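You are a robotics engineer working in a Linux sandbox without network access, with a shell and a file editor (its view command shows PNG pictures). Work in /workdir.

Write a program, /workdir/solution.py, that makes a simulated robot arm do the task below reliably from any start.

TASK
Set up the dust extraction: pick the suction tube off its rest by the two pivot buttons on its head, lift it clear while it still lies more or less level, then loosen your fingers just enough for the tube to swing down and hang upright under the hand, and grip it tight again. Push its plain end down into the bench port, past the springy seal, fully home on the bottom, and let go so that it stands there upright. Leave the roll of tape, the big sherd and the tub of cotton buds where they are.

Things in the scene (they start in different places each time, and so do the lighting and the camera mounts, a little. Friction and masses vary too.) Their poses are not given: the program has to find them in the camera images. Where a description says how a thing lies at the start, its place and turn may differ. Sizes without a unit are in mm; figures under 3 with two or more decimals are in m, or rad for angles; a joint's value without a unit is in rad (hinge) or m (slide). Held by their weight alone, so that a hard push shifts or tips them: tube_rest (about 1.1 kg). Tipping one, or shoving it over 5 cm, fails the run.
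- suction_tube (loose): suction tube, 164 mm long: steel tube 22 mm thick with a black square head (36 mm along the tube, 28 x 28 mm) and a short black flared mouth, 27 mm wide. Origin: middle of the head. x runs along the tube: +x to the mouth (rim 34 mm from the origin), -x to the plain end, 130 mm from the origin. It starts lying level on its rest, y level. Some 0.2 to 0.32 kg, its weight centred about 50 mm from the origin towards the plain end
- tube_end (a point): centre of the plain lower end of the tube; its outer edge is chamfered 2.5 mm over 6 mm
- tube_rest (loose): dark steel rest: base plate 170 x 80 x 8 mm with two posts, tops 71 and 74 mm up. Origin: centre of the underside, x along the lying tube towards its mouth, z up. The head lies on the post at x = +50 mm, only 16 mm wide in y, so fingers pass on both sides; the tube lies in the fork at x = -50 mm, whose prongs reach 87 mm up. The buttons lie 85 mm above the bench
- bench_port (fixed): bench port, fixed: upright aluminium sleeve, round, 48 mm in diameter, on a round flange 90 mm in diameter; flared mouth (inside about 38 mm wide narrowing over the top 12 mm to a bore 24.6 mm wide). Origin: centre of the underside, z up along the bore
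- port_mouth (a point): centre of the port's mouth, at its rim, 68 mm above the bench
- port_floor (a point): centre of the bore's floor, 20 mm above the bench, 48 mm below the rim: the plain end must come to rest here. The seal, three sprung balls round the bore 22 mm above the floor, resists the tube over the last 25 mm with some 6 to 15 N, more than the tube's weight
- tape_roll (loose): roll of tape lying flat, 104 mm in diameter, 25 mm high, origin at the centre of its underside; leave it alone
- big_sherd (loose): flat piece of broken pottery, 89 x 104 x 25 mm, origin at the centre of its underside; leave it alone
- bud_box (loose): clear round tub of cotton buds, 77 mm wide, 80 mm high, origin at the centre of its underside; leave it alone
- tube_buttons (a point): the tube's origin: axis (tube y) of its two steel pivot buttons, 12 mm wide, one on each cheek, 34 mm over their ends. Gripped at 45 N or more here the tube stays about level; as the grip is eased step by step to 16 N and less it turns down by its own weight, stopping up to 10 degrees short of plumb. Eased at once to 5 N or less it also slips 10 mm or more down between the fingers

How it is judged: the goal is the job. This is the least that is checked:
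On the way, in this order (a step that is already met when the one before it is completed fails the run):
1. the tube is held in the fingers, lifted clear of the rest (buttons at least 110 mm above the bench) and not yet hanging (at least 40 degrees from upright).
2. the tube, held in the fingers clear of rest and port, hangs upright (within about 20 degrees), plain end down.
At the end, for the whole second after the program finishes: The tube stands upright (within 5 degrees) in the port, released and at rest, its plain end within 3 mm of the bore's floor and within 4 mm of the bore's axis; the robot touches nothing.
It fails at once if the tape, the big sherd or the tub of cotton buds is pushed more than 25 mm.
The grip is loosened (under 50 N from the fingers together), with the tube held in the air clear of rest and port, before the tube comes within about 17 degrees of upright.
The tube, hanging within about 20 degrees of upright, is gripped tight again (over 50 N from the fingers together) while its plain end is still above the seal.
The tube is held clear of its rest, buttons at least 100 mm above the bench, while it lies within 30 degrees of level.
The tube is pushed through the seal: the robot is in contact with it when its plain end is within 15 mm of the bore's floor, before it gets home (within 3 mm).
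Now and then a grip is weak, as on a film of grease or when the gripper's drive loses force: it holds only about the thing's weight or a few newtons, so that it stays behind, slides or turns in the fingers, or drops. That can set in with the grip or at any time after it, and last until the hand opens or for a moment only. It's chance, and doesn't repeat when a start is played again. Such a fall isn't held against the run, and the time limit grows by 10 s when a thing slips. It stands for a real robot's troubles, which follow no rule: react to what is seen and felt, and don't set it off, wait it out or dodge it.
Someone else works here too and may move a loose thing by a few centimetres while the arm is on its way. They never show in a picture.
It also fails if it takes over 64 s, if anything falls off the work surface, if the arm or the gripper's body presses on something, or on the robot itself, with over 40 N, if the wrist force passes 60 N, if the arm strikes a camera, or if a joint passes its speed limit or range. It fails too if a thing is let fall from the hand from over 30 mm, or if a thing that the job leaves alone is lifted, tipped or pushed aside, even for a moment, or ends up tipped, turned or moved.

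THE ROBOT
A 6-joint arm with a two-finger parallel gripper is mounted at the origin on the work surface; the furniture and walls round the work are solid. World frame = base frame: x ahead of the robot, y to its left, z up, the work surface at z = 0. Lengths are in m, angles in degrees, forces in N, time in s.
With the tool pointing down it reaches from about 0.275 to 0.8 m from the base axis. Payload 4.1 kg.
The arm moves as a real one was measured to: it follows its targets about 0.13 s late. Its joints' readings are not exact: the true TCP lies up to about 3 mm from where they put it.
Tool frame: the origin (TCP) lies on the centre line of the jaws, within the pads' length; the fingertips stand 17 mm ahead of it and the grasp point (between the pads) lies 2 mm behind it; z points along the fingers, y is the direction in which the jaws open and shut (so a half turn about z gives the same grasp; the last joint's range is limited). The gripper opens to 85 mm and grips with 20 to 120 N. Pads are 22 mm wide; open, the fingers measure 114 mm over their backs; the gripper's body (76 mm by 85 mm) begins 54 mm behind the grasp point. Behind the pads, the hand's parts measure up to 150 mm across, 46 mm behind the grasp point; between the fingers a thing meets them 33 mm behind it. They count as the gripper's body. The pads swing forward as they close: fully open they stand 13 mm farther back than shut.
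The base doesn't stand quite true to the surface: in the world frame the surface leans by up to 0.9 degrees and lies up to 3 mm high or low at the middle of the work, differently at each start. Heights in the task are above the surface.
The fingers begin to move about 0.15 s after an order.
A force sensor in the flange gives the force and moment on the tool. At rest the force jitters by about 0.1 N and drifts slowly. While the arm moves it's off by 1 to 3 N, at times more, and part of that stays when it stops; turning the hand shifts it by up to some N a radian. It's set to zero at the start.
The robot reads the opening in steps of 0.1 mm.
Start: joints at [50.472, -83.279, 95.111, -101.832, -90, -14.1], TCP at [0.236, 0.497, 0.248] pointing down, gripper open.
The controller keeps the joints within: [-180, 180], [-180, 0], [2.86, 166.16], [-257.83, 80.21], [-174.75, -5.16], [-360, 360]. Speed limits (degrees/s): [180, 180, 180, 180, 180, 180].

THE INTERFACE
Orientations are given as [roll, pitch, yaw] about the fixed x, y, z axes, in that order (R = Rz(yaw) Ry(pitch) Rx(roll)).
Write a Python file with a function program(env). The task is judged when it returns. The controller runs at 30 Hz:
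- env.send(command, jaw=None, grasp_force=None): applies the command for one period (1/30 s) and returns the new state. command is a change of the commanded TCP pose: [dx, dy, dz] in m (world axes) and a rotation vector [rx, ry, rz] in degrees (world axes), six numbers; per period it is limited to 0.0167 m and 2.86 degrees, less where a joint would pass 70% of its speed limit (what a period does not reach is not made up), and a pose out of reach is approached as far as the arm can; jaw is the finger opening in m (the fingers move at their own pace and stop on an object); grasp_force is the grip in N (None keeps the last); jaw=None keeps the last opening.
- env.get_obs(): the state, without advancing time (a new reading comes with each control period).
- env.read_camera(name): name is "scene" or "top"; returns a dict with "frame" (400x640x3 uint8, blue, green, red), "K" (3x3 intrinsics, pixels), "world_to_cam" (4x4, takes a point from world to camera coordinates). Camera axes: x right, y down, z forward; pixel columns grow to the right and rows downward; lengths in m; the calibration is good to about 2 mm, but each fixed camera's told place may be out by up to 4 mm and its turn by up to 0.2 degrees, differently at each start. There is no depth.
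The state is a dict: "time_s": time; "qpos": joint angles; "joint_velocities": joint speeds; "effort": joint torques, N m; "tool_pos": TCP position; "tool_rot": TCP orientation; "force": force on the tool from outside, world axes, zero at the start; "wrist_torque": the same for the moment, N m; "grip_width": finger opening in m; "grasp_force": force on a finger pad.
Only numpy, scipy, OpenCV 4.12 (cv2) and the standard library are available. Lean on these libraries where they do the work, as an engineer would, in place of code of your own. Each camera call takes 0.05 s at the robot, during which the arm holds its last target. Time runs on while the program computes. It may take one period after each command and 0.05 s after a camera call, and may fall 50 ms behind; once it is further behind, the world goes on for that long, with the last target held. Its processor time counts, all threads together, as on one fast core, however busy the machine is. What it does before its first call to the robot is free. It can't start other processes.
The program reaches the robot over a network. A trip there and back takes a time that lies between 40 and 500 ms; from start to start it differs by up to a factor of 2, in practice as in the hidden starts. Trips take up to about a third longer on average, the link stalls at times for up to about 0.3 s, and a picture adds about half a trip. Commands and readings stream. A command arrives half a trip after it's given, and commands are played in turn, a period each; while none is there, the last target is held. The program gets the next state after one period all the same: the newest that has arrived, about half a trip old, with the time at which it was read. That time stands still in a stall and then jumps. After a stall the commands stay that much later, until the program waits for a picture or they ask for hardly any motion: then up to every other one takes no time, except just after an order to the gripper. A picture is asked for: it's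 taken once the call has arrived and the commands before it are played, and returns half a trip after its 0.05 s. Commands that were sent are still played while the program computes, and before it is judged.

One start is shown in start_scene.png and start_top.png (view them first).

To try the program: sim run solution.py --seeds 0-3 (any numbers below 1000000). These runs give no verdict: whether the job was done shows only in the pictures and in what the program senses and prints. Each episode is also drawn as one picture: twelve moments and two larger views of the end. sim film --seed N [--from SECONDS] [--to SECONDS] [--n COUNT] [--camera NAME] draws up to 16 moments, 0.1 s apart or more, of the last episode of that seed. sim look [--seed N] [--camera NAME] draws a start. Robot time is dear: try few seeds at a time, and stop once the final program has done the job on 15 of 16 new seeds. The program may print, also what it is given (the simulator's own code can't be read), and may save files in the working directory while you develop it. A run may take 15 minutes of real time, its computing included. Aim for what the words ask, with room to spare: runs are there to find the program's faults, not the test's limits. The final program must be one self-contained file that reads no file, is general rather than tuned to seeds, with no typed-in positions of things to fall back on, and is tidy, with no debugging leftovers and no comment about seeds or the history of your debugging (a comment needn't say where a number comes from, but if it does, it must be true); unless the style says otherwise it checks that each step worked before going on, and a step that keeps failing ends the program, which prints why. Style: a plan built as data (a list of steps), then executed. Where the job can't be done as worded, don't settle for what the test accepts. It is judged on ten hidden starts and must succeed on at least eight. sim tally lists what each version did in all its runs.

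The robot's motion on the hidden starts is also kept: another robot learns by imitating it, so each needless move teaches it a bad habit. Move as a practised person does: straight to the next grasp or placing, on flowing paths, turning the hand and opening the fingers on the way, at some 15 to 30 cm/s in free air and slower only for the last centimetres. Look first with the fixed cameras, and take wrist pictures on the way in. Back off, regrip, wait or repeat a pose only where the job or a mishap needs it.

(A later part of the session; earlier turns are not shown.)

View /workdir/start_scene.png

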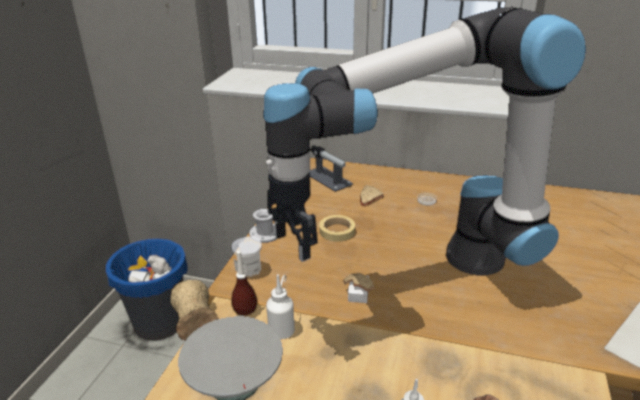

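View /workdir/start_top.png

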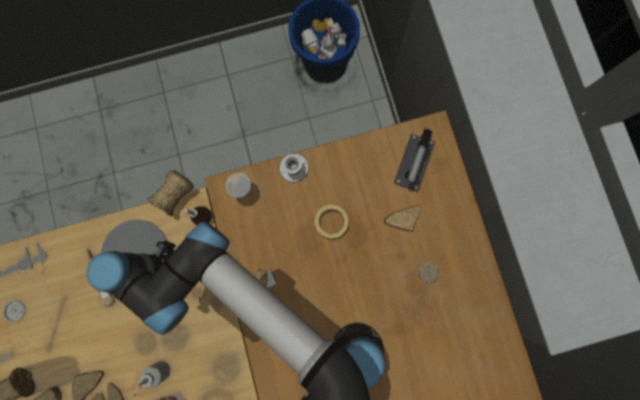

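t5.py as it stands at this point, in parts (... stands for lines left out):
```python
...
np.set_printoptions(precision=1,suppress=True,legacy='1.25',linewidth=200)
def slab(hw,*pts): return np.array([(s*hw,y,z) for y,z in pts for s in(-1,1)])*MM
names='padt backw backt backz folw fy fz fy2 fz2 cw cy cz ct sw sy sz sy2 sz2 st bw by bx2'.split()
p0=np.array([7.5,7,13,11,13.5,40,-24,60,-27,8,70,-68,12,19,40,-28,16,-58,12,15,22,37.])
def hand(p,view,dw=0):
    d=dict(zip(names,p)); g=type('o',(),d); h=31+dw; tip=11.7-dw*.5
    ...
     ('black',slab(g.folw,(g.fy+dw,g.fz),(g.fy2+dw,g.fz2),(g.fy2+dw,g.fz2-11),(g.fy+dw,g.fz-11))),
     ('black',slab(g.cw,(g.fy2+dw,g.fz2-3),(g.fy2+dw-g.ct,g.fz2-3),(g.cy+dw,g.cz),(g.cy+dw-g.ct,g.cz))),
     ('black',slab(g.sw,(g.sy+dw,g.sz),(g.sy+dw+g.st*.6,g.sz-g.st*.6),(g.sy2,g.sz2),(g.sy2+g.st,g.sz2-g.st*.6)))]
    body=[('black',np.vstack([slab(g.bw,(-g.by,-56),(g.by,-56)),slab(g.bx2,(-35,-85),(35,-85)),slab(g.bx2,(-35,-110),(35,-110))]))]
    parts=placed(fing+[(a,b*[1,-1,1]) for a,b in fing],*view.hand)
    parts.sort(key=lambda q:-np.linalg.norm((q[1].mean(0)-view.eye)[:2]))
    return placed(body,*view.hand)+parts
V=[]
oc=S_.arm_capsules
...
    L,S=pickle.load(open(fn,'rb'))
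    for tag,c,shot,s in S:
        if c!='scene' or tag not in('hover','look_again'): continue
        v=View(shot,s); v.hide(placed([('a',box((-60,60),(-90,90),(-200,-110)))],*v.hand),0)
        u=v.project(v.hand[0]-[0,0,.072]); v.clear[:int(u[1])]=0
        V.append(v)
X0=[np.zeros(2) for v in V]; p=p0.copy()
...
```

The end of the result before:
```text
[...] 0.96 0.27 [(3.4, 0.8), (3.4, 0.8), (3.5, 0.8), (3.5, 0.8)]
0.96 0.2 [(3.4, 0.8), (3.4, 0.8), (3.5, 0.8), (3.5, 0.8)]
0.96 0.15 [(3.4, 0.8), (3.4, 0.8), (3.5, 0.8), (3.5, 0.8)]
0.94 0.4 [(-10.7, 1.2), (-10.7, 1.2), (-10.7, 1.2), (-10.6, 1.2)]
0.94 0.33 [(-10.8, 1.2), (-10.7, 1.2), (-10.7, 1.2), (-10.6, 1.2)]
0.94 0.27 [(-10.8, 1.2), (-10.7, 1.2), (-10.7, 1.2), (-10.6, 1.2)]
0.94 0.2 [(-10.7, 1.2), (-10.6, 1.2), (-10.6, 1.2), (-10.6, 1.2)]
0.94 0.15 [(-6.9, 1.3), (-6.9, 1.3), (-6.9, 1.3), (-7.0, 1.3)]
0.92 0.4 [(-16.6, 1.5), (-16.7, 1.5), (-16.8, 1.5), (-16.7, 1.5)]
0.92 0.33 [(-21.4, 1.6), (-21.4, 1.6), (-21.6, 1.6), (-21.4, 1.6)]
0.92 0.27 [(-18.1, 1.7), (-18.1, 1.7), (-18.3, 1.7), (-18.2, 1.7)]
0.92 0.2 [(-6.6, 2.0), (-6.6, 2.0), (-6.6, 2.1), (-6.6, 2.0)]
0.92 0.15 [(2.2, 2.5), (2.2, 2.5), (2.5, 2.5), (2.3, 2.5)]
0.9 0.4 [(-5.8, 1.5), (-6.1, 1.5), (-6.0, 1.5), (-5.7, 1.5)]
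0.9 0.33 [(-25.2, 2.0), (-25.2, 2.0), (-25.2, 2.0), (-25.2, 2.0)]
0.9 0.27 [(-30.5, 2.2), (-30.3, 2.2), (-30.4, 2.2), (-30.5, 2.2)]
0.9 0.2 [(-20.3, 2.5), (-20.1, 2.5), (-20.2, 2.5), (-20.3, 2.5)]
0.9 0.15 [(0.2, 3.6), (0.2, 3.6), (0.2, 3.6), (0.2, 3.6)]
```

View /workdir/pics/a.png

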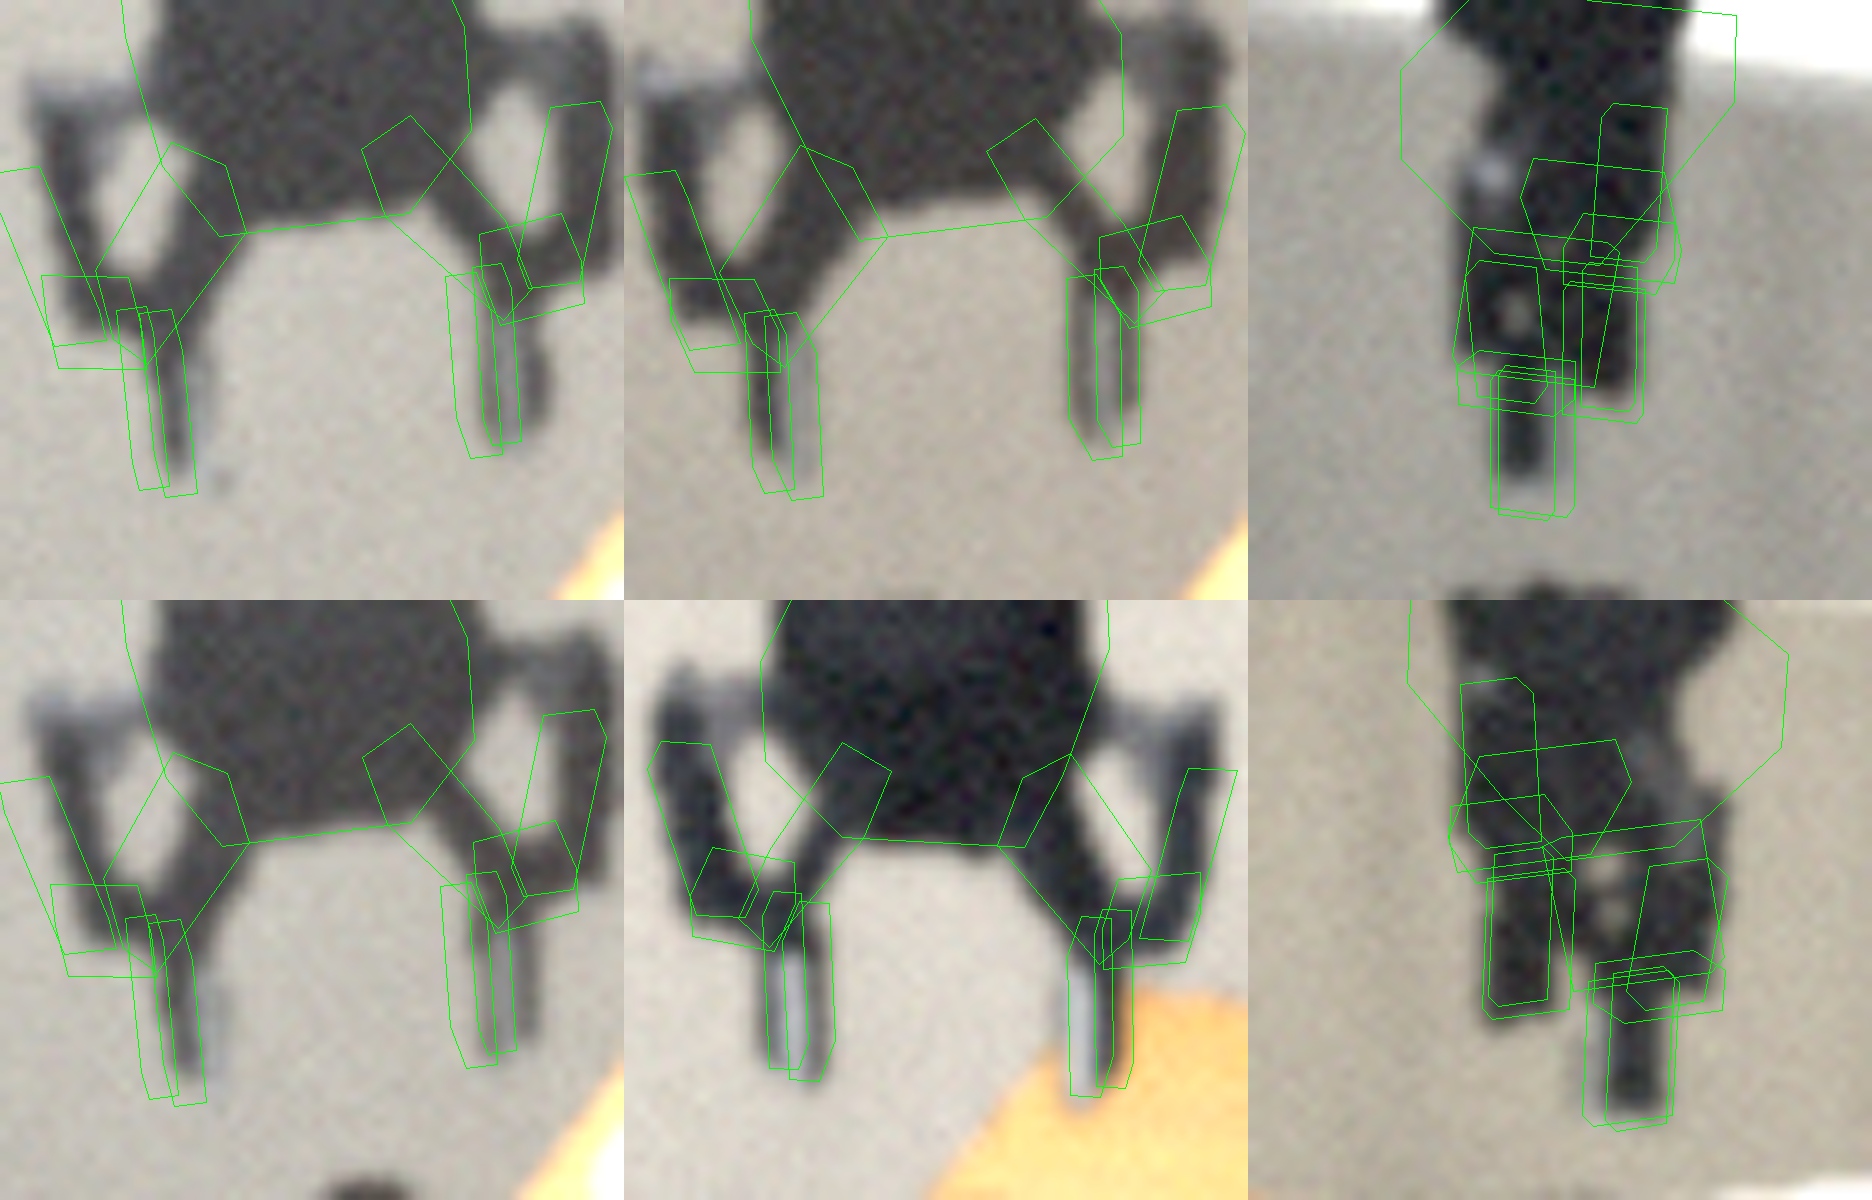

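```bash
cd /workdir; python3 - <<'E'
s=open('t5.py').read()
s=s.replace("v.hand[0]-[0,0,.072]","v.hand[0]+[0,0,.066]").replace(" v.hide(placed([('a',box((-60,60),(-90,90),(-200,-110)))],*v.hand),0)","")
s=s.replace("    fing=[","    fing=[('black',slab(11,(h,tip),(h+1,tip),(h,tip-37.5),(h+1,tip-37.5))),")
s=s.replace("slab(g.bx2,(-35,-85),(35,-85)),slab(g.bx2,(-35,-110),(35,-110))","slab(g.bx2,(-38,-80),(38,-80)),slab(g.bx2,(-38,-110),(38,-110))").replace("15,22,37.]","15,22,18.]").replace("8,70,-68","8,66,-78")
s=s.replace("""    parts=placed(fing+[(a,b*[1,-1,1]) for a,b in fing],*view.hand)
    parts.sort(key=lambda q:-np.linalg.norm((q[1].mean(0)-view.eye)[:2]))
""","""    parts=[]
    for s in (1,-1):
        f=[(a,b*[1,s,1]) for a,b in fing]
        if s*(view.eye-view.hand[0])@view.hand[1][:,1]<0: f=[f[2],f[1],f[0]]+f[3:]
        parts+=placed(f,*view.hand)
""")
open('t5.py','w').write(s)
E
OMP_NUM_THREADS=1 python3 t5.py
```

View /workdir/pics/a.png

```text
210912.90366147232 {'padt': 6.6, 'backw': 5.6, 'backt': 12.6, 'backz': 7.4, 'folw': 6.3, 'fy': 42.7, 'fz': -24.7, 'fy2': 61.5, 'fz2': -32.1, 'cw': 10.9, 'cy': 66.3, 'cz': -80.9, 'ct': 9.4, 'sw': 13.5, 'sy': 36.2, 'sz': -26.0, 'sy2': 17.4, 'sz2': -60.0, 'st': 9.6, 'bw': 14.5, 'by': 15.0, 'bx2': 12.7} [[ 6.8 -0.6 -1.3  6.9 -1.3 -1.6]
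 [-1.7 -5.7 -7.4 -1.1  2.2 -0.4]]
183424.23910714954 {'padt': 6.5, 'backw': 5.4, 'backt': 12.7, 'backz': 7.5, 'folw': 6.3, 'fy': 42.5, 'fz': -25.0, 'fy2': 61.4, 'fz2': -32.0, 'cw': 10.8, 'cy': 66.5, 'cz': -80.8, 'ct': 9.9, 'sw': 13.1, 'sy': 36.1, 'sz': -25.6, 'sy2': 17.4, 'sz2': -60.0, 'st': 10.1, 'bw': 14.4, 'by': 15.3, 'bx2': 12.0} [[ 6.7 -0.8 -1.2  6.8 -1.3 -1.6]
 [-1.6 -5.5 -7.4 -1.   2.3 -0.4]]
183334.21272239467 {'padt': 6.5, 'backw': 5.4, 'backt': 12.7, 'backz': 7.5, 'folw': 6.3, 'fy': 42.5, 'fz': -25.0, 'fy2': 61.4, 'fz2': -32.0, 'cw': 10.8, 'cy': 66.5, 'cz': -80.8, 'ct': 9.9, 'sw': 13.1, 'sy': 36.1, 'sz': -25.6, 'sy2': 17.4, 'sz2': -60.0, 'st': 10.1, 'bw': 14.4, 'by': 15.3, 'bx2': 12.0} [[ 6.7 -0.8 -1.2  6.8 -1.3 -1.6]
 [-1.6 -5.5 -7.4 -1.   2.3 -0.4]]
183334.21272239467 {'padt': 6.5, 'backw': 5.4, 'backt': 12.7, 'backz': 7.5, 'folw': 6.3, 'fy': 42.5, 'fz': -25.0, 'fy2': 61.4, 'fz2': -32.0, 'cw': 10.8, 'cy': 66.5, 'cz': -80.8, 'ct': 9.9, 'sw': 13.1, 'sy': 36.1, 'sz': -25.6, 'sy2': 17.4, 'sz2': -60.0, 'st': 10.1, 'bw': 14.4, 'by': 15.3, 'bx2': 12.0} [[ 6.7 -0.8 -1.2  6.8 -1.3 -1.6]
 [-1.6 -5.5 -7.4 -1.   2.3 -0.4]]
```

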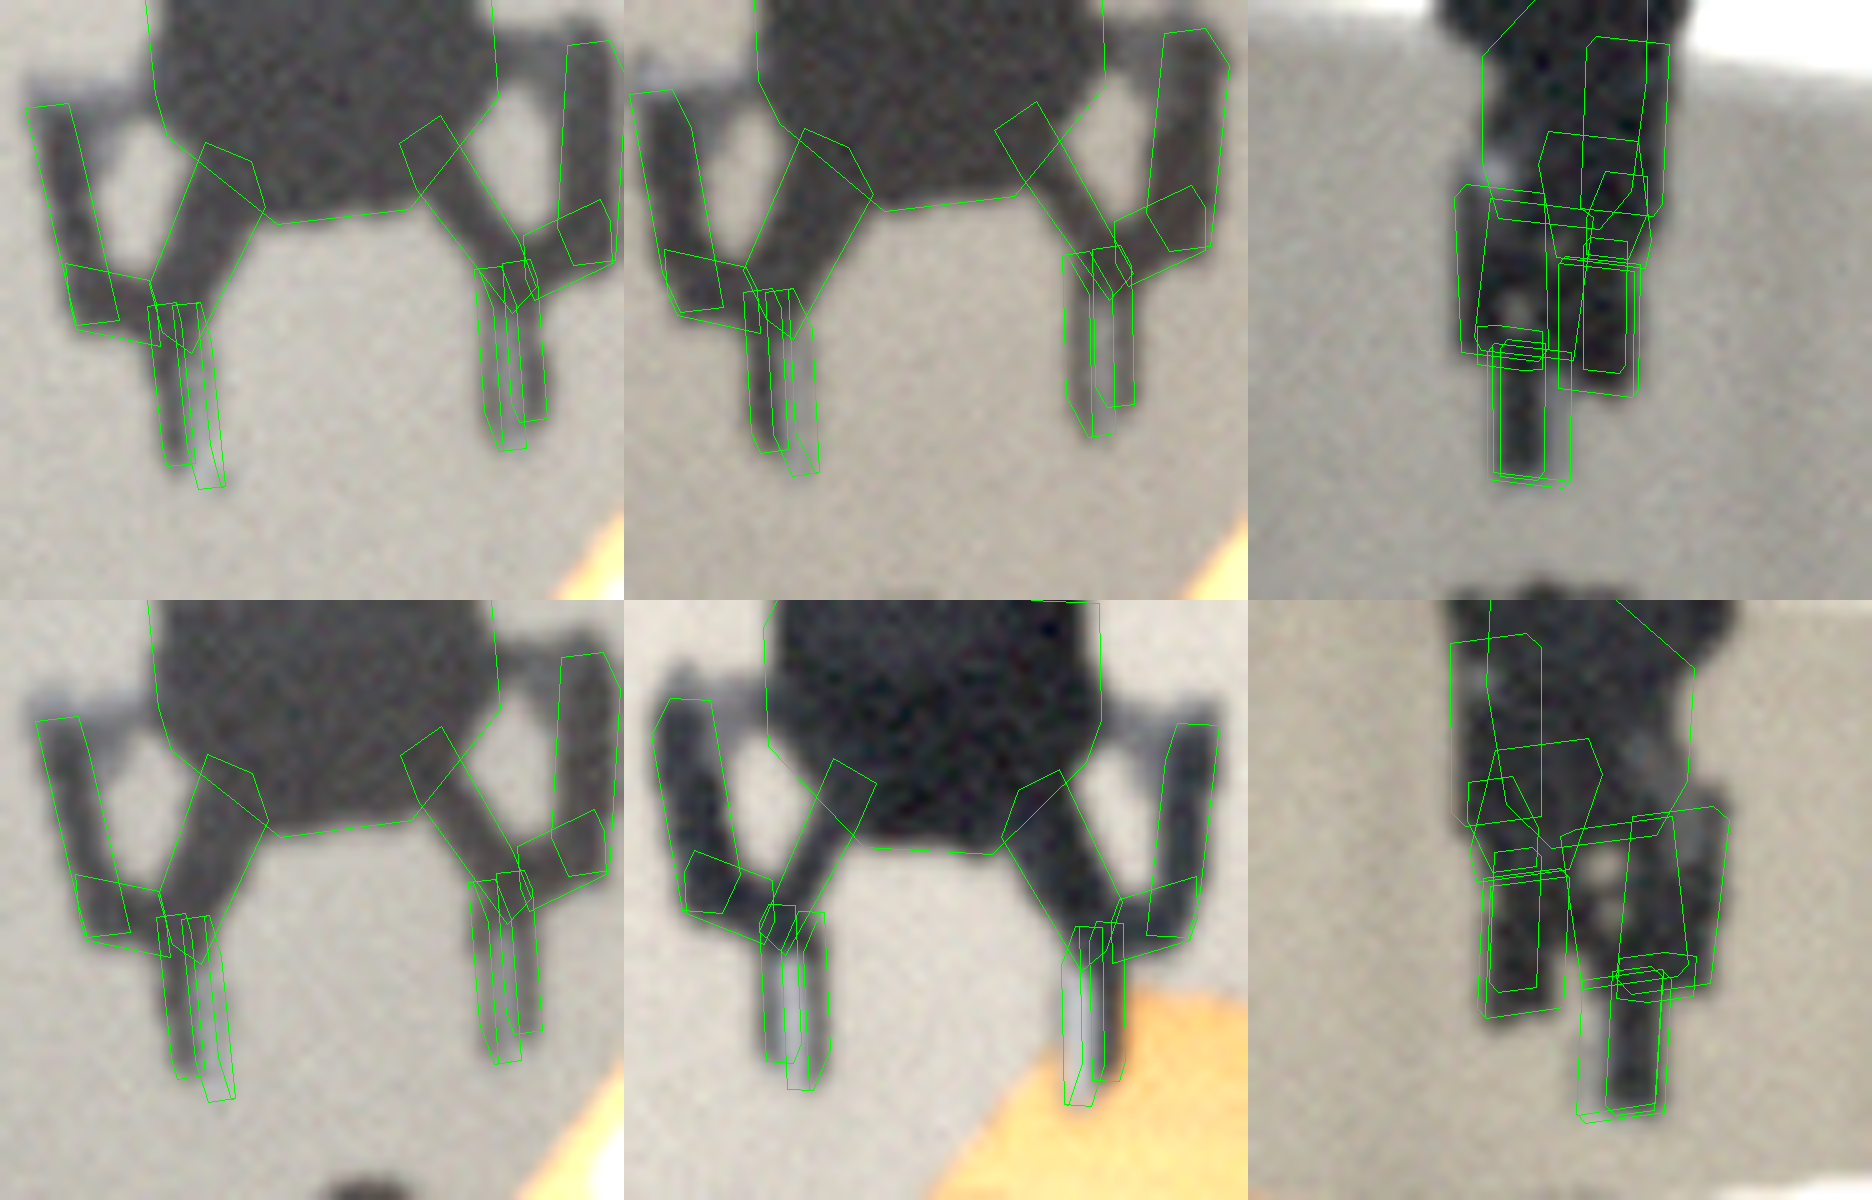

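```bash
cd /workdir; python3 - <<'E'
s=open('solution.py').read()
def sub(a,b,new):
    global s
    i=s.index(a); j=s.index(b,i) if b else len(s); s=s[:i]+new+s[j:]
def rep(a,b):
    global s
    assert a in s,a
    s=s.replace(a,b)
rep("import itertools\nfrom collections import deque, namedtuple","import copy\nimport itertools\nfrom collections import Counter, deque, namedtuple")
sub("PAD_STIFFNESS =","def turn(",'''PAD_STIFFNESS = 27.5 / MM   # pad force per metre that the jaws are set short of what they hold
ARM_STIFFNESS = 13.0 / MM
FLANGE_BEHIND = 0.156       # from the TCP to the force sensor
HOME_FORCE = 20.0           # more than the seal can resist with
JAM_FORCE = 30.0
TRIES = 3


class Mishap(Exception):
    """A step did not work: why, and which entry of REMEDIES to go on with."""

    def __init__(self, why, remedy):
        super().__init__(why)
        self.remedy = remedy


''')
sub("def placed(","def placed(",'''def slab(half_width, *outline):
    """A flat part across x, from its (y, z) outline."""
    return np.array([(side * half_width, y, z) for y, z in outline for side in (-1, 1)]) * MM


''')
rep('''("funnel", disc(19, 68))]
''','''("funnel", disc(19, 68))]

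# The hand opened to JAW_OPEN, in the tool frame.
PALM = [("black", np.vstack([slab(14, (-15, -56), (15, -56)), slab(12, (-38, -80), (38, -80), (-38, -110), (38, -110))]))]
LINKS = [("black", slab(6, (42.5, -25), (61.5, -32), (61.5, -43), (42.5, -36))),
         ("black", slab(11, (61.5, -35), (51.5, -35), (66.5, -81), (56.5, -81))),
         ("black", slab(13, (36, -25.5), (42, -31.5), (17.5, -60), (27.5, -66)))]
PAD = [("black", box((-11, 11), (31, 32), (-26, 11.7))), ("pad", box((-11, 11), (31, 37.5), (-26, 11.7))),
       ("black", box((-5.5, 5.5), (37, 43.7), (-30, 7.5)))]
''')
sub("def finger_tips","def tube_in_hand",'''def open_hand(near):
    """The open hand as seen from its +y (near = 1) or -y (near = -1) side."""
    return PALM + [(paint, points * [1, side, 1]) for side, pad in ((-near, PAD[::-1]), (near, PAD))
                   for paint, points in pad + LINKS]


''')
rep('round the arm and the hand, all but the finger tips.','round the arm and the hand.')
rep('''-0.04], 0.026) for s in (-1, 1)]]''','''-0.04], 0.026) for s in (-1, 1)],
            *[(tcp + rot @ [0, s * knuckle, -0.04], tcp + rot @ [0, s * knuckle, 0.004], 0.018) for s in (-1, 1)]]''')
rep('"x match shown shade")','"x match shown shade relief")')
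rep("Fit(x, 0.0, 0.0, {})","Fit(x, 0.0, 0.0, {}, {})")
rep('''        self.hand, self.width = tool_pose(state), state["grip_width"]''','''        self.hand = tool_pose(state)''')
rep('''help of an earlier picture if there is one. `match` is the share of the contrast explained.
''','''help of an earlier picture if there is one. `match` is the share of the contrast explained, `shown`
        the share of the model in view, `shade` each paint's brightness, `relief` that over the backdrop's.
''')
rep("return colours, (own - cover @ colours).ravel()","return (own - cover @ colours).ravel(), colours.mean(1), cover")
rep("paint_in(base + step)[1]","paint_in(base + step)[0]")
sub("        colours, left = paint_in(x)","def fill_in",'''        left, shade, cover = paint_in(x)
        relief = shade * cover.sum(0) / (behind.mean(1) @ cover + 1e-6)
        return Fit(x, 1 - (left ** 2).sum() / (((seen - behind) * weight) ** 2).sum(),
                   (body & clear).sum() / body.sum(), dict(zip(paints, shade)), dict(zip(paints, relief)))


''')
sub("def looks_like_tube","class Survey",'''def is_tube_from_above(fit):
    return (fit.match > 0.7 and fit.shown > 0.6 and fit.relief["black"] < 0.6
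            and fit.shade["steel"] > max(2 * fit.shade["black"], 1.4 * fit.shade.get("plate", 0)))


def is_tube_from_the_side(fit):
    return fit.match > 0.7 and fit.shown > 0.6 and fit.relief["black"] < 0.85 and fit.shade["steel"] > fit.shade["black"]


def find_tube(view, on_rest, accept, centre=(REACH[1] / 2, 0), half=REACH[1] / 2, yaws=range(0, 360, 12)):
    fits = (view.fit(lying_model(on_rest), start) for start in tube_candidates(view, on_rest, centre, half, yaws))
    return next(filter(accept, fits), None)


def find_free_spot(view, near):
    """Where the tube can be laid on bare bench: the place of its buttons and its yaw."""
    grid = make_grid((REACH[1] / 2, 0), REACH[1] * 0.7)
    edges = cv2.morphologyEx(view.light, cv2.MORPH_GRADIENT, np.ones((3, 3))) > 0.12
    taken = 1 - view.plan((view.wood > 0.8) & ~edges & (view.clear > 0), grid, 10 * MM)
    distance, radius = np.hypot(grid[0] - near[0], grid[1] - near[1]), np.hypot(*grid)
    spots = []
    for yaw in range(0, 360, 20):
        oblong = oblongs(yaw, 0.2)
        cost = mean_over(taken, oblong(-150, 45, 40)) + 0.3 * mean_over(taken, oblong(-180, 70, 65)) + 0.05 * distance
        cost[(radius < REACH[0] + 0.12) | (radius > REACH[1] - 0.12) | (grid[0] < 0)] = np.inf
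        at = np.unravel_index(cost.argmin(), cost.shape)
        spots.append((cost[at], grid[0][at], grid[1][at], yaw))
    _, x, y, yaw = min(spots)
    return np.array([x, y]), yaw


def calibrate_on_hand(view):
    """Shift the view's calibration onto the open hand; returns the shift in pixels, or None."""
    tcp, rot = view.hand
    hand, below_wrist = open_hand(np.copysign(1, (view.eye - tcp) @ rot[:, 1])), copy.copy(view)
    below_wrist.clear = np.ones_like(view.clear)
    below_wrist.clear[:int(view.project(tcp + 66 * MM * UP)[1])] = 0

    def moved(x):
        return tcp + x @ view.axes[:2] * MM

    fit = below_wrist.fit(lambda x: placed(hand, moved(x), rot), (0, 0), spread=4.0, rounds=3)
    if fit.match < 0.7 or np.hypot(*fit.x) > 14:
        return None
    pixels = view.project(moved(fit.x)) - view.project(tcp)
    view.shift(pixels)
    return pixels


def mouth_sticks_out(view, side):
    """Whether the black mouth shows beside the fingers, as it does while the held tube lies level."""
    def light(xs, zs):
        points = np.array(list(itertools.product(side * np.array(xs), [0], zs))) * MM @ view.hand[1].T + view.hand[0]
        return np.median(view.sample(view.light, points[None]))

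    black, around = light((-4, 0, 4), (-45, -55, -65)), light((45, 55, 65), (-30, -15, 0, 15, 30))
    mouth = min(light((21, 24), (z - 4, z, z + 4)) for z in (-2, 3, 8, 13))
    print("DBG mouth", black, mouth, around)
    return mouth < 0.4 * black + 0.6 * around


def find_upright_tube(view, before, hand, aheads, tilts):
    """Fit the tube under a hand where the earlier picture has none: x = (pivot's tool x and z, tilt)."""
    def pose(x):
        return tube_in_hand(np.array([x[0], 0, x[1]]) * MM, x[2], hand)

    change = view.image - before.image
    probes = np.array([[(x, 0, z) for x in range(-110, -34, 3)] for z in (-19, -7, 0, 7, 19)]) * MM

    def contrast(x):
        origin, rot = pose(x)
        rows = view.sample(change, probes @ rot.T + origin)
        return min(np.abs(np.median(rows[1:4] - flank, axis=1)).mean() for flank in rows[::4])

    along, _, tilt = max(itertools.product((-8, -4, 0, 4, 8), aheads[:1], tilts), key=contrast)
    fits = [view.fit(lambda x: placed(STEEL + SHADING + HEAD, *pose(x)), (along, ahead, tilt),
                     spread=np.array([4, 3, 20]), before=before) for ahead in aheads]
    fit = max(fits, key=lambda fit: fit.match)
    print("DBG upright", fit, contrast(fit.x))
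    return fit if fit.match > 0.35 and contrast(fit.x) > 1.5 else None


''')
rep('''    def hide(self''','''    def sample(self, layer, points):
        return cv2.remap(layer, self.project(points).astype(np.float32), None, cv2.INTER_LINEAR)

    def hide(self''')
sub("    scores, cells = []","        score = mean_over(steel",'''    scores = []
    for yaw in yaws:
        oblong = oblongs(yaw, 0.152)
''')
sub("def mean_over(","def mean_over(",'''def oblongs(yaw, half):
    """A maker of masks: oblongs (from x, to x, half width, in mm) turned by `yaw` about a kernel's middle."""
    x, y = np.moveaxis(np.dstack(make_grid((0, 0), half)) / MM @ turn(UP, yaw)[:2, :2], 2, 0)
    return lambda x0, x1, half_width: (x > x0) & (x < x1) & (abs(y) < half_width)


''')
rep("2.2 * MM, 0.007, 0.007]","2.6 * MM, 0.007, 0.007]")
rep('''"""Returns each thing's place on the bench, with the bench's height there as z."""''','''"""Each thing's place, with the bench's height there as z, and the sightings' misfit (chi square)."""''')
rep('''        return places(least_squares(residual, np.zeros(7 + 2 * len(first)), method="lm", diff_step=1e-3).x)''','''        best = least_squares(residual, np.zeros(7 + 2 * len(first)), max_nfev=4)
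        return places(best.x), 2 * best.cost''')
rep('''    def forget(self, thing):
        self.sightings = {key: seen for key, seen in self.sightings.items() if key[0] != thing}
''','''    def forget(self, thing, cameras=("top", "scene")):
        for camera in cameras:
            self.sightings.pop((thing, camera), None)
''')
sub("class Job:",None,'''class Job:
    """The steps of the plan, and what they learn and hand on."""

    def __init__(self, env):
        self.arm, self.survey = Arm(env), Survey()
        self.lookout = self.arm.pos, self.arm.rot
        self.scene_shift = np.zeros(2)
        self.top_view = self.scene_view = self.level_view = None
        self.places = self.on_rest = self.tube_yaw = None
        self.pivot = self.tilt = None       # of the tube in the hand
        self.side = None                    # the mouth of the level tube points along side * tool x
        self.jams = 0

    def lying_height(self):
        return REST_HEIGHT if self.on_rest else BENCH_HEIGHT

    def note_tube(self, camera, view, fit):
        self.survey.add("tube", camera, view, np.r_[fit.x[:2] * MM, self.lying_height()])
        self.places, misfit = self.survey.locate()
        return misfit

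    def grasp_pose(self):
        yaw, depth = yaw_of(self.arm.rot[:, 0]), GRASP_DEPTH if self.on_rest else GRASP_DEPTH + 2 * MM
        return (self.places["tube"] + (self.lying_height() + depth) * UP,
                hand_down(yaw + half_turn_wrap(self.tube_yaw - yaw)))

    def swing_pose(self):
        """Over the port, with the plane of the swing square to the scene camera's line of sight."""
        pos, yaw = self.places["port"] + SWING_HEIGHT * UP, yaw_of(self.arm.rot[:, 0])
        return pos, hand_down(yaw + half_turn_wrap(yaw_of(pos - self.scene_view.eye) + 90 - yaw))

    def tube_end(self, hand):
        origin, rot = tube_in_hand(self.pivot, self.tilt, hand)
        return origin - TUBE_LENGTH * rot[:, 0]

    def check_held(self):
        arm = self.arm
        if arm.state["grip_width"] > BUTTON_SPAN - 4.5 * MM:
            return
        if not arm.wait(lambda: arm.state["grip_width"] < 10 * MM, 0.6, jaw=0.0):
            raise Mishap("the fingers slipped off the buttons", "lay it down")
        gone = {name: np.linalg.norm((arm.pos - place)[:2]) for name, place in self.places.items()}
        raise Mishap("the tube slipped out of the hand", "look in the port" if gone["port"] < 0.04 and self.level_view
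                     else "pick again" if gone["tube"] < 0.06 else "search")

    def grip(self, force, remedy):
        arm = self.arm
        arm.wait(lambda: arm.state["grasp_force"] > 0.85 * force or arm.state["grip_width"] < 10 * MM,
                 1.5, jaw=0.0, force=force)
        if arm.state["grasp_force"] < 0.7 * force and arm.state["grip_width"] > 10 * MM:
            raise Mishap("the grip is weak", remedy)

    def open_fingers(self):
        if not self.arm.wait(lambda: self.arm.state["grip_width"] > BUTTON_SPAN + 6 * MM, 2.0, jaw=JAW_OPEN):
            raise Mishap("the fingers did not open", None)

    def descend_on_buttons(self, grasp, rot, remedy):
        arm, drop = self.arm, self.arm.pos[2] - grasp[2]
        free = arm.mean("force")[2]

        def check_free():
            if arm.state["force"][2] - free > 10:
                arm.send(arm.pos + min(arm.state["tool_pos"][2] - arm.pos[2], 16 * MM) * UP)
                raise Mishap("the fingers met something on the way down", remedy)

        arm.move(grasp + 0.7 * drop * UP, grasp + 0.5 * drop * UP, grasp, rot=rot, speed=0.13, watch=check_free)
        self.grip(CARRY_FORCE, remedy)
        if abs(arm.state["grip_width"] + arm.state["grasp_force"] / PAD_STIFFNESS - BUTTON_SPAN) > 2.5 * MM:
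            raise Mishap("the fingers missed the buttons", remedy)
        self.pivot = GRASP_DEPTH * UP

    # The job.

    def find_things(self):
        view = self.top_view = self.arm.look("top")
        if ("port", "top") not in self.survey.sightings:
            port = find_port(view)
            if port is None:
                raise Mishap("the port is not to be seen", "search")
            self.survey.add("port", "top", view, np.r_[port.x * MM, PORT_RIM / 2])
        for on_rest in (True, False):
            tube = find_tube(view, on_rest, is_tube_from_above)
            if tube:
                print("DBG top", on_rest, tube)
                self.survey.forget("tube")
                self.on_rest, self.tube_yaw, self.level_view = on_rest, tube.x[2], None
                self.note_tube("top", view, tube)
                return
        raise Mishap("the tube is not to be seen lying within reach", "search")

    def reach_over_tube(self):
        grasp, rot = self.grasp_pose()
        hover = np.r_[grasp[:2], max(grasp[2] + HOVER, 0.115)]
        self.arm.move(np.r_[0.85 * hover[:2] + 0.15 * self.arm.pos[:2], self.arm.pos[2]], hover, rot=rot, jaw=JAW_OPEN)

    def look_again(self):
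        """Sight hand, port and tube from the side; the tube may have been moved meanwhile."""
        self.arm.wait(self.arm.arrived, 1.0)
        view = self.scene_view = self.arm.look("scene", self.scene_shift)
        shift = calibrate_on_hand(view)
        if shift is not None:
            self.scene_shift = self.scene_shift + shift
            self.survey.camera_error["scene"] = 0.4
        expected = np.r_[self.places["tube"][:2] / MM, self.tube_yaw]
        tube = view.fit(lying_model(self.on_rest), expected)
        print("DBG hand", shift, "tube", tube.x - expected, tube)
        if not is_tube_from_the_side(tube) or np.hypot(*(tube.x - expected)[:2]) > 12:
            other = find_tube(view, self.on_rest, is_tube_from_the_side, expected[:2] * MM, 0.08,
                              self.tube_yaw + np.arange(-32, 33, 8))
            tube = max(filter(is_tube_from_the_side, [tube, other or tube]), key=lambda fit: fit.match, default=None)
            print("DBG other", other)
        if tube is None:
            if self.on_rest:
                raise Mishap("the tube is no longer where it was", "search")
            return      # down on the bench other things may hide it from the side
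        view.hide(lying_model(self.on_rest)(tube.x))
        port = view.fit(port_model, self.places["port"][:2] / MM)
        print("DBG port", port.x - self.places["port"][:2] / MM, port.match, port.shown)
        if port.match > 0.65 and port.shown > 0.7:
            self.survey.add("port", "scene", view, np.r_[port.x * MM, PORT_RIM / 2])
        self.survey.forget("tube", ["scene"])
        misfit = -self.survey.locate()[1] + self.note_tube("scene", view, tube)
        if misfit > 9 or abs(tube.x[2] - self.tube_yaw) > 6:
            print("The tube has been moved; following it.")
            self.survey.forget("tube")
            self.tube_yaw = tube.x[2]
            self.note_tube("scene", view, tube)
        print("DBG places", misfit, self.places, self.tube_yaw)

    def grasp_buttons(self):
        self.descend_on_buttons(*self.grasp_pose(), "pick again")
        self.side = np.sign(self.arm.rot[:, 0] @ turn(UP, self.tube_yaw)[:, 0])

    def carry_to_port(self):
        pos, rot = self.swing_pose()
        above = np.r_[self.arm.pos[:2], pos[2]]
        self.arm.move(above, above, pos, rot=rot, turn_from=REST_HEIGHT + 0.04 - min(self.arm.pos[2], REST_HEIGHT),
                      watch=self.check_held)

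    def check_level(self):
        self.arm.wait(self.arm.arrived, 1.0)
        self.level_view = self.arm.look("scene", self.scene_shift)
        self.check_held()
        if not mouth_sticks_out(self.level_view, self.side):
            raise Mishap("the tube turned in the fingers before its time", "lay it down")

    def swing_upright(self):
        """Ease the grip by 4 % a period, down to a third of the force at which the tube starts to turn.

        At this pace the swing carries the tube to about plumb, whatever its weight and friction.
        The gripper holds its force whatever it is set to, so it is eased by opening the jaws a hair.
        """
        arm, axis = self.arm, self.arm.rot[:, 1]
        force, moments, onset = 42.0, [], None
        while force > (6.0 if onset is None else max(onset / 3, 3.8)):
            force *= 0.96
            arm.send(jaw=BUTTON_SPAN - force / PAD_STIFFNESS)
            self.check_held()
            moments.append(arm.state["wrist_torque"] @ axis)
            if onset is None and len(moments) > 8 and abs(np.mean(moments[-3:]) - np.median(moments[:-3])) > 0.025:
                onset = min(arm.recent[-3]["grasp_force"], 1.6 * force)
            if arm.state["grasp_force"] < 0.5 * force:
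                break
        arm.wait(lambda: False, 0.1)
        print("DBG onset", onset, force)
        self.grip(PUSH_FORCE, "lay it down")
        self.check_held()

    def check_hanging(self):
        view = self.arm.look("scene", self.scene_shift)
        self.check_held()
        view.hide(placed(STEEL + HEAD, *tube_in_hand(GRASP_DEPTH * UP, -90 * self.side, view.hand)), margin=3)
        fit = find_upright_tube(view, self.level_view, view.hand, [self.pivot[2] / MM + 1], np.arange(-42, 43, 3))
        if fit is None or abs(fit.x[2]) > 20:
            raise Mishap("the tube is not seen hanging upright", "lay it down")
        self.pivot, self.tilt = np.array([fit.x[0], 0, fit.x[1]]) * MM, fit.x[2]

    def aim_at_port(self):
        """Lean the hand by the tube's remaining tilt and bring the plain end over the port's mouth."""
        rot = hand_down(yaw_of(self.arm.rot[:, 0])) @ turn(Y, -self.tilt)
        end = self.places["port"] + (PORT_RIM + 10 * MM) * UP
        self.arm.move(end - self.tube_end((np.zeros(3), rot)), rot=rot, speed=0.06, watch=self.check_held)

    def push_home(self):
        """Push down, giving way sideways. The target leads the arm only a little, which bounds the force."""
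        arm, floor = self.arm, self.places["port"][2] + PORT_FLOOR
        lever = self.tube_end((FLANGE_BEHIND * arm.rot[:, 2], arm.rot))
        speed = 0.0
        for tick in range(12 * RATE):
            self.check_held()
            tcp = np.array(arm.state["tool_pos"])
            to_go = self.tube_end((tcp, arm.rot))[2] - floor
            if tick == 0 or to_go > PORT_RIM - PORT_FLOOR + 4 * MM:
                free_force, free_torque = arm.mean("force"), arm.mean("wrist_torque")
            push = arm.mean("force", 2)[2] - free_force[2]
            if push > HOME_FORCE and to_go < 10 * MM:
                print("DBG home", to_go, push, self.tube_end((tcp, arm.rot)) - self.places["port"])
                return
            if push > (JAM_FORCE if to_go < 30 * MM else HOME_FORCE):
                raise Mishap("the tube jammed short of the port's floor", "aim again")
            if to_go < -30 * MM:
                raise Mishap("the tube met no floor", "aim again")
            # The moment tells the side force on the plain end more finely than the force reading does.
            side = np.cross(arm.state["wrist_torque"] - free_torque - np.cross(lever, push * UP), UP) / lever[2]
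            give = np.clip(2.5 * MM * (side - np.clip(side, -0.4, 0.4)), -0.012, 0.012)
            lead = (np.interp(to_go / MM, (5, 12, 30, 40), (1.6, 8, 8, 6)) * MM
                    + max(arm.mean("force")[2] - free_force[2], 0) / ARM_STIFFNESS)
            room = max(lead - (tcp[2] - arm.pos[2]), 0)
            speed = min(speed + 0.006, 4.5 * lead, room * RATE, 0.045 / (1 + 0.5 * np.linalg.norm(side)))
            arm.send(arm.pos + (give - speed * UP) / RATE)
        raise Mishap("the tube did not get home in time", "aim again")

    def let_go(self):
        arm = self.arm
        arm.send(np.r_[arm.pos[:2], arm.state["tool_pos"][2]], jaw=JAW_OPEN)
        self.open_fingers()
        arm.move(arm.pos + 75 * MM * UP, speed=0.2)

    def sight_standing_tube(self):
        """The tube in the port: its buttons' place and its tilt, or None."""
        self.arm.wait(self.arm.arrived, 1.0)
        view = self.arm.look("scene", self.scene_shift)
        view.hide(placed(PORT, self.places["port"]))
        view.clear &= self.level_view.clear
        home, rot = self.places["port"] + (PORT_FLOOR + TUBE_LENGTH) * UP, self.level_view.hand[1]
        fit = find_upright_tube(view, self.level_view, (home, rot), [0, -10, -20], np.arange(-9, 10, 3))
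        if fit is None or fit.relief["black"] > 0.85:
            raise Mishap("the tube does not stand in the port", "search")
        return home + rot @ [fit.x[0], 0, fit.x[1]] * MM, fit.x[2]

    def check_standing(self):
        buttons, tilt = self.sight_standing_tube()
        if buttons[2] - self.places["port"][2] - TUBE_LENGTH > PORT_FLOOR + 10 * MM or abs(tilt) > 6:
            raise Mishap("the tube is not fully home", "look in the port")

    # After a mishap.

    def withdraw(self):
        pos, rot = self.lookout
        if np.linalg.norm(self.arm.pos - pos) > 1 * MM:
            self.open_fingers()
            above = np.r_[self.arm.pos[:2], pos[2] + 0.03]
            self.arm.move(above, above, pos, rot=rot, turn_from=0.05)
            self.arm.wait(self.arm.arrived, 1.0)

    def back_off(self):
        grasp, rot = self.grasp_pose()
        self.open_fingers()
        self.arm.move(np.r_[grasp[:2], max(grasp[2] + HOVER, 0.115)], rot=rot, speed=0.2)

    def lay_down(self):
        """Trail the plain end on bare bench and bring the head down round it, so that the tube lies level."""
        arm, (spot, yaw) = self.arm, find_free_spot(self.top_view, self.arm.pos)
        along, now = turn(UP, yaw)[:, 0], yaw_of(arm.rot[:, 0])
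        rot = hand_down(now + (yaw + 90 - 90 * self.side - now + 180) % 360 - 180)
        end = np.r_[spot, self.places["port"][2] + BENCH_HEIGHT + GRASP_DEPTH + 8 * MM]
        start = np.r_[(end - TUBE_LENGTH * along)[:2], self.places["port"][2] + TUBE_LENGTH + GRASP_DEPTH + 10 * MM]
        high = SWING_HEIGHT + 0.07
        arm.send(jaw=0.0, force=CARRY_FORCE)
        arm.move(np.r_[arm.pos[:2], high], np.r_[start[:2], high], np.r_[start[:2], high - 0.05], rot=rot, speed=0.2)
        arm.move(start, rot=turn(np.cross(UP, along), 30) @ rot, speed=0.1)
        arm.move(start + 0.55 * TUBE_LENGTH * along, end + 0.55 * TUBE_LENGTH * UP, end, rot=rot, speed=0.1)
        arm.wait(arm.arrived, 0.5)

    def pull_back(self):
        """Draw the tube out, and shift the aim along the line of sight, where it is least certain."""
        self.jams += 1
        pos, rot = self.level_view.hand
        self.arm.move(np.r_[self.arm.pos[:2], pos[2]], pos, rot=rot, speed=0.1, watch=self.check_held)
        self.arm.wait(self.arm.arrived, 1.0)
        self.places["port"] = self.places["port"] + (-1) ** self.jams * self.jams * 8 * MM * rot[:, 1]

    def regrasp_in_port(self):
        """Take hold of a tube that stands in the port, and raise it clear of the seal."""
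        arm, (pos, rot) = self.arm, self.level_view.hand
        self.open_fingers()
        arm.move(pos + 25 * MM * UP, rot=rot, speed=0.2)
        buttons, self.tilt = self.sight_standing_tube()
        self.descend_on_buttons(buttons + GRASP_DEPTH * UP, rot, "look in the port")
        clear = self.places["port"][2] + PORT_RIM - 12 * MM + TUBE_LENGTH + GRASP_DEPTH
        arm.move(np.r_[arm.pos[:2], clear], speed=0.06, watch=self.check_held)
        arm.wait(arm.arrived, 1.0)


# ---------------------------------------------------------------- the plan

Step = namedtuple("Step", "name action")

REACH_OUT = [Step("find the tube and the port", Job.find_things),
             Step("reach over the tube", Job.reach_over_tube)]
PICK = [Step("look again from the side", Job.look_again),
        Step("grasp the buttons", Job.grasp_buttons),
        Step("carry the tube over the port", Job.carry_to_port),
        Step("check that it lies level", Job.check_level),
        Step("let it swing upright", Job.swing_upright)]
AIM = [Step("check that it hangs upright", Job.check_hanging),
       Step("aim at the port", Job.aim_at_port)]
SEAT = [Step("push the tube home", Job.push_home),
        Step("let go", Job.let_go),
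        Step("check that it stands in the port", Job.check_standing)]

PLAN = REACH_OUT + PICK + AIM + SEAT

WITHDRAW = Step("clear the view from above", Job.withdraw)
REMEDIES = {
    "search": [WITHDRAW] + PLAN,
    "pick again": [Step("back off the tube", Job.back_off)] + PICK + AIM + SEAT,
    "lay it down": [Step("lay the tube on the bench", Job.lay_down), WITHDRAW] + PLAN,
    "aim again": [Step("draw the tube back", Job.pull_back)] + AIM + SEAT,
    "look in the port": [Step("regrasp the tube in the port", Job.regrasp_in_port)] + SEAT,
}


def program(env):
    job, steps, failures = Job(env), deque(PLAN), Counter()
    while steps:
        step = steps.popleft()
        try:
            step.action(job)
        except Mishap as mishap:
            failures[step.name] += 1
            print(f"Could not {step.name}: {mishap}.")
            if mishap.remedy is None or failures[step.name] >= TRIES:
                print("Giving up.")
                return
            steps = deque(REMEDIES[mishap.remedy])
    print("The tube stands in the port.")
''')
rep('''    def mean(self, key):
        return np.mean([state[key] for state in self.recent], axis=0)''','''    def mean(self, key, count=6):
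        return np.mean([state[key] for state in self.recent][-count:], axis=0)''')
open('solution.py','w').write(s)
E
cat > t6.py <<'E'
from solution import *
import pickle,glob,time
np.set_printoptions(precision=2,suppress=True,legacy='1.25',linewidth=200)
ims=[]
for fn in sorted(glob.glob('data/e_*')):
    L,S=pickle.load(open(fn,'rb')); sh=np.zeros(2); print(fn)
    for tag,c,shot,s in S:
        v=View(shot,s,sh if c=='scene' else (0,0)); t=time.time()
        if c=='top':
            if tag in('','find_things'):
                p=find_port(v); sp,y=find_free_spot(v,p.x*MM); print('spot',sp,y,time.time()-t); im=shot['frame'].copy()
                cv2.polylines(im,[cv2.convexHull(v.project(box((-150,45),(-40,40),(0,))@turn(UP,y).T+np.r_[sp,0]).astype('i4'))],True,(0,255,0)); ims.append(im)
            continue
        if tag in('hover','look_again'): sh=calibrate_on_hand(v); print(sh,time.time()-t)
        if tag in('carry','check_level','j33.5','tight','check_hanging'): print(tag,mouth_sticks_out(v,1),mouth_sticks_out(v,-1))
        if tag=='check_level': lv=v
        if tag=='check_standing':
            v.hide(placed(PORT, np.r_[p.x*MM,0])); v.clear&=lv.clear
            find_upright_tube(v,lv,(np.r_[p.x*MM,.15],lv.hand[1]),[0,-10,-20],np.arange(-9,10,3)); print(time.time()-t)
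cv2.imwrite('pics/a.png',np.vstack([np.hstack(ims[i:i+3]) for i in range(0,6,3)]))
E
OMP_NUM_THREADS=1 python3 t6.py
```

View /workdir/pics/a.png

```text
data/e_1799213216060388989.pkl
spot [ 0.58 -0.22] 340 0.12115693092346191
[ 2.24 -0.5 ] 0.030788421630859375
DBG mouth 4.6477456 4.2121525 4.828946
DBG mouth 4.6477456 4.26501 4.805958
carry True True
DBG mouth 4.656826 4.196191 4.8226233
DBG mouth 4.656826 4.2678547 4.808363
tight True True
data/e_1799213252609700331.pkl
spot [ 0.59 -0.2 ] 20 0.11898946762084961
[-0.28 -1.81] 0.027416229248046875
DBG mouth 4.4121118 3.967774 4.770253
DBG mouth 4.4121118 4.5523286 4.765403
carry True True
DBG mouth 4.413037 4.0753155 4.773245
DBG mouth 4.413037 4.6293526 4.7726574
j33.5 True False
DBG mouth 4.4138694 4.706869 4.7741513
DBG mouth 4.4138694 4.730363 4.777276
tight False False
data/e_1799213609716511793.pkl
spot [0.44 0.01] 160 0.1169435977935791
[-0.33 -2.15] 0.01943516731262207
DBG mouth 3.6710935 3.7523577 4.6565585
DBG mouth 3.6710935 4.4469404 4.5436077
check_level True False
data/e_1799213612330986413.pkl
spot [ 0.58 -0.22] 340 0.1156928539276123
[ 2.38 -0.29] 0.028609275817871094
DBG mouth 4.1412 4.485622 4.8125005
DBG mouth 4.1412 4.1843424 4.8264112
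check_level True True
data/e_1799213615760640126.pkl
spot [ 0.53 -0.14] 60 0.12146544456481934
[-0.42  0.8 ] 0.023726701736450195
DBG mouth 3.7121356 4.8482866 4.9408445
DBG mouth 3.7121356 3.5869088 4.942672
check_level False True
DBG mouth 3.6852665 4.816996 4.914628
DBG mouth 3.6852665 4.5895987 4.9422483
check_hanging False False
DBG upright Fit(x=array([-2.58, 10.1 , -2.39]), match=0.9140401011618473, shown=0.6049661399548533, shade={'steel': 128.0566228650497, 'upper': 81.29743796712846, 'lower': 123.34966737563566, 'black': 42.83417624453252}, relief={'steel': 1.0550291525882756, 'upper': 0.6665220189511234, 'lower': 1.01927129099904, 'black': 0.3581849878355031}) 18.762587
0.07851266860961914
data/e_1799213616457741325.pkl
spot [0.52 0.1 ] 80 0.12032389640808105
[-0.54 -0.04] 0.020639657974243164
DBG mouth 3.7768717 3.7141752 4.7541103
DBG mouth 3.7768717 3.879045 4.743705
check_level True True
DBG mouth 3.802297 4.7418866 4.747566
DBG mouth 3.802297 4.4726534 4.7321305
check_hanging False False
DBG upright Fit(x=array([ 2.44,  4.14, -2.76]), match=0.9082426169107432, shown=0.5895953757225434, shade={'steel': 102.60862945705888, 'upper': 92.81413988750404, 'lower': 101.06807596967671, 'black': 37.9884217775511}, relief={'steel': 1.0287248974818208, 'upper': 0.9203215774534355, 'lower': 1.0186015195919864, 'black': 0.3785483220907715}) 4.6591253
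0.07910323143005371
```

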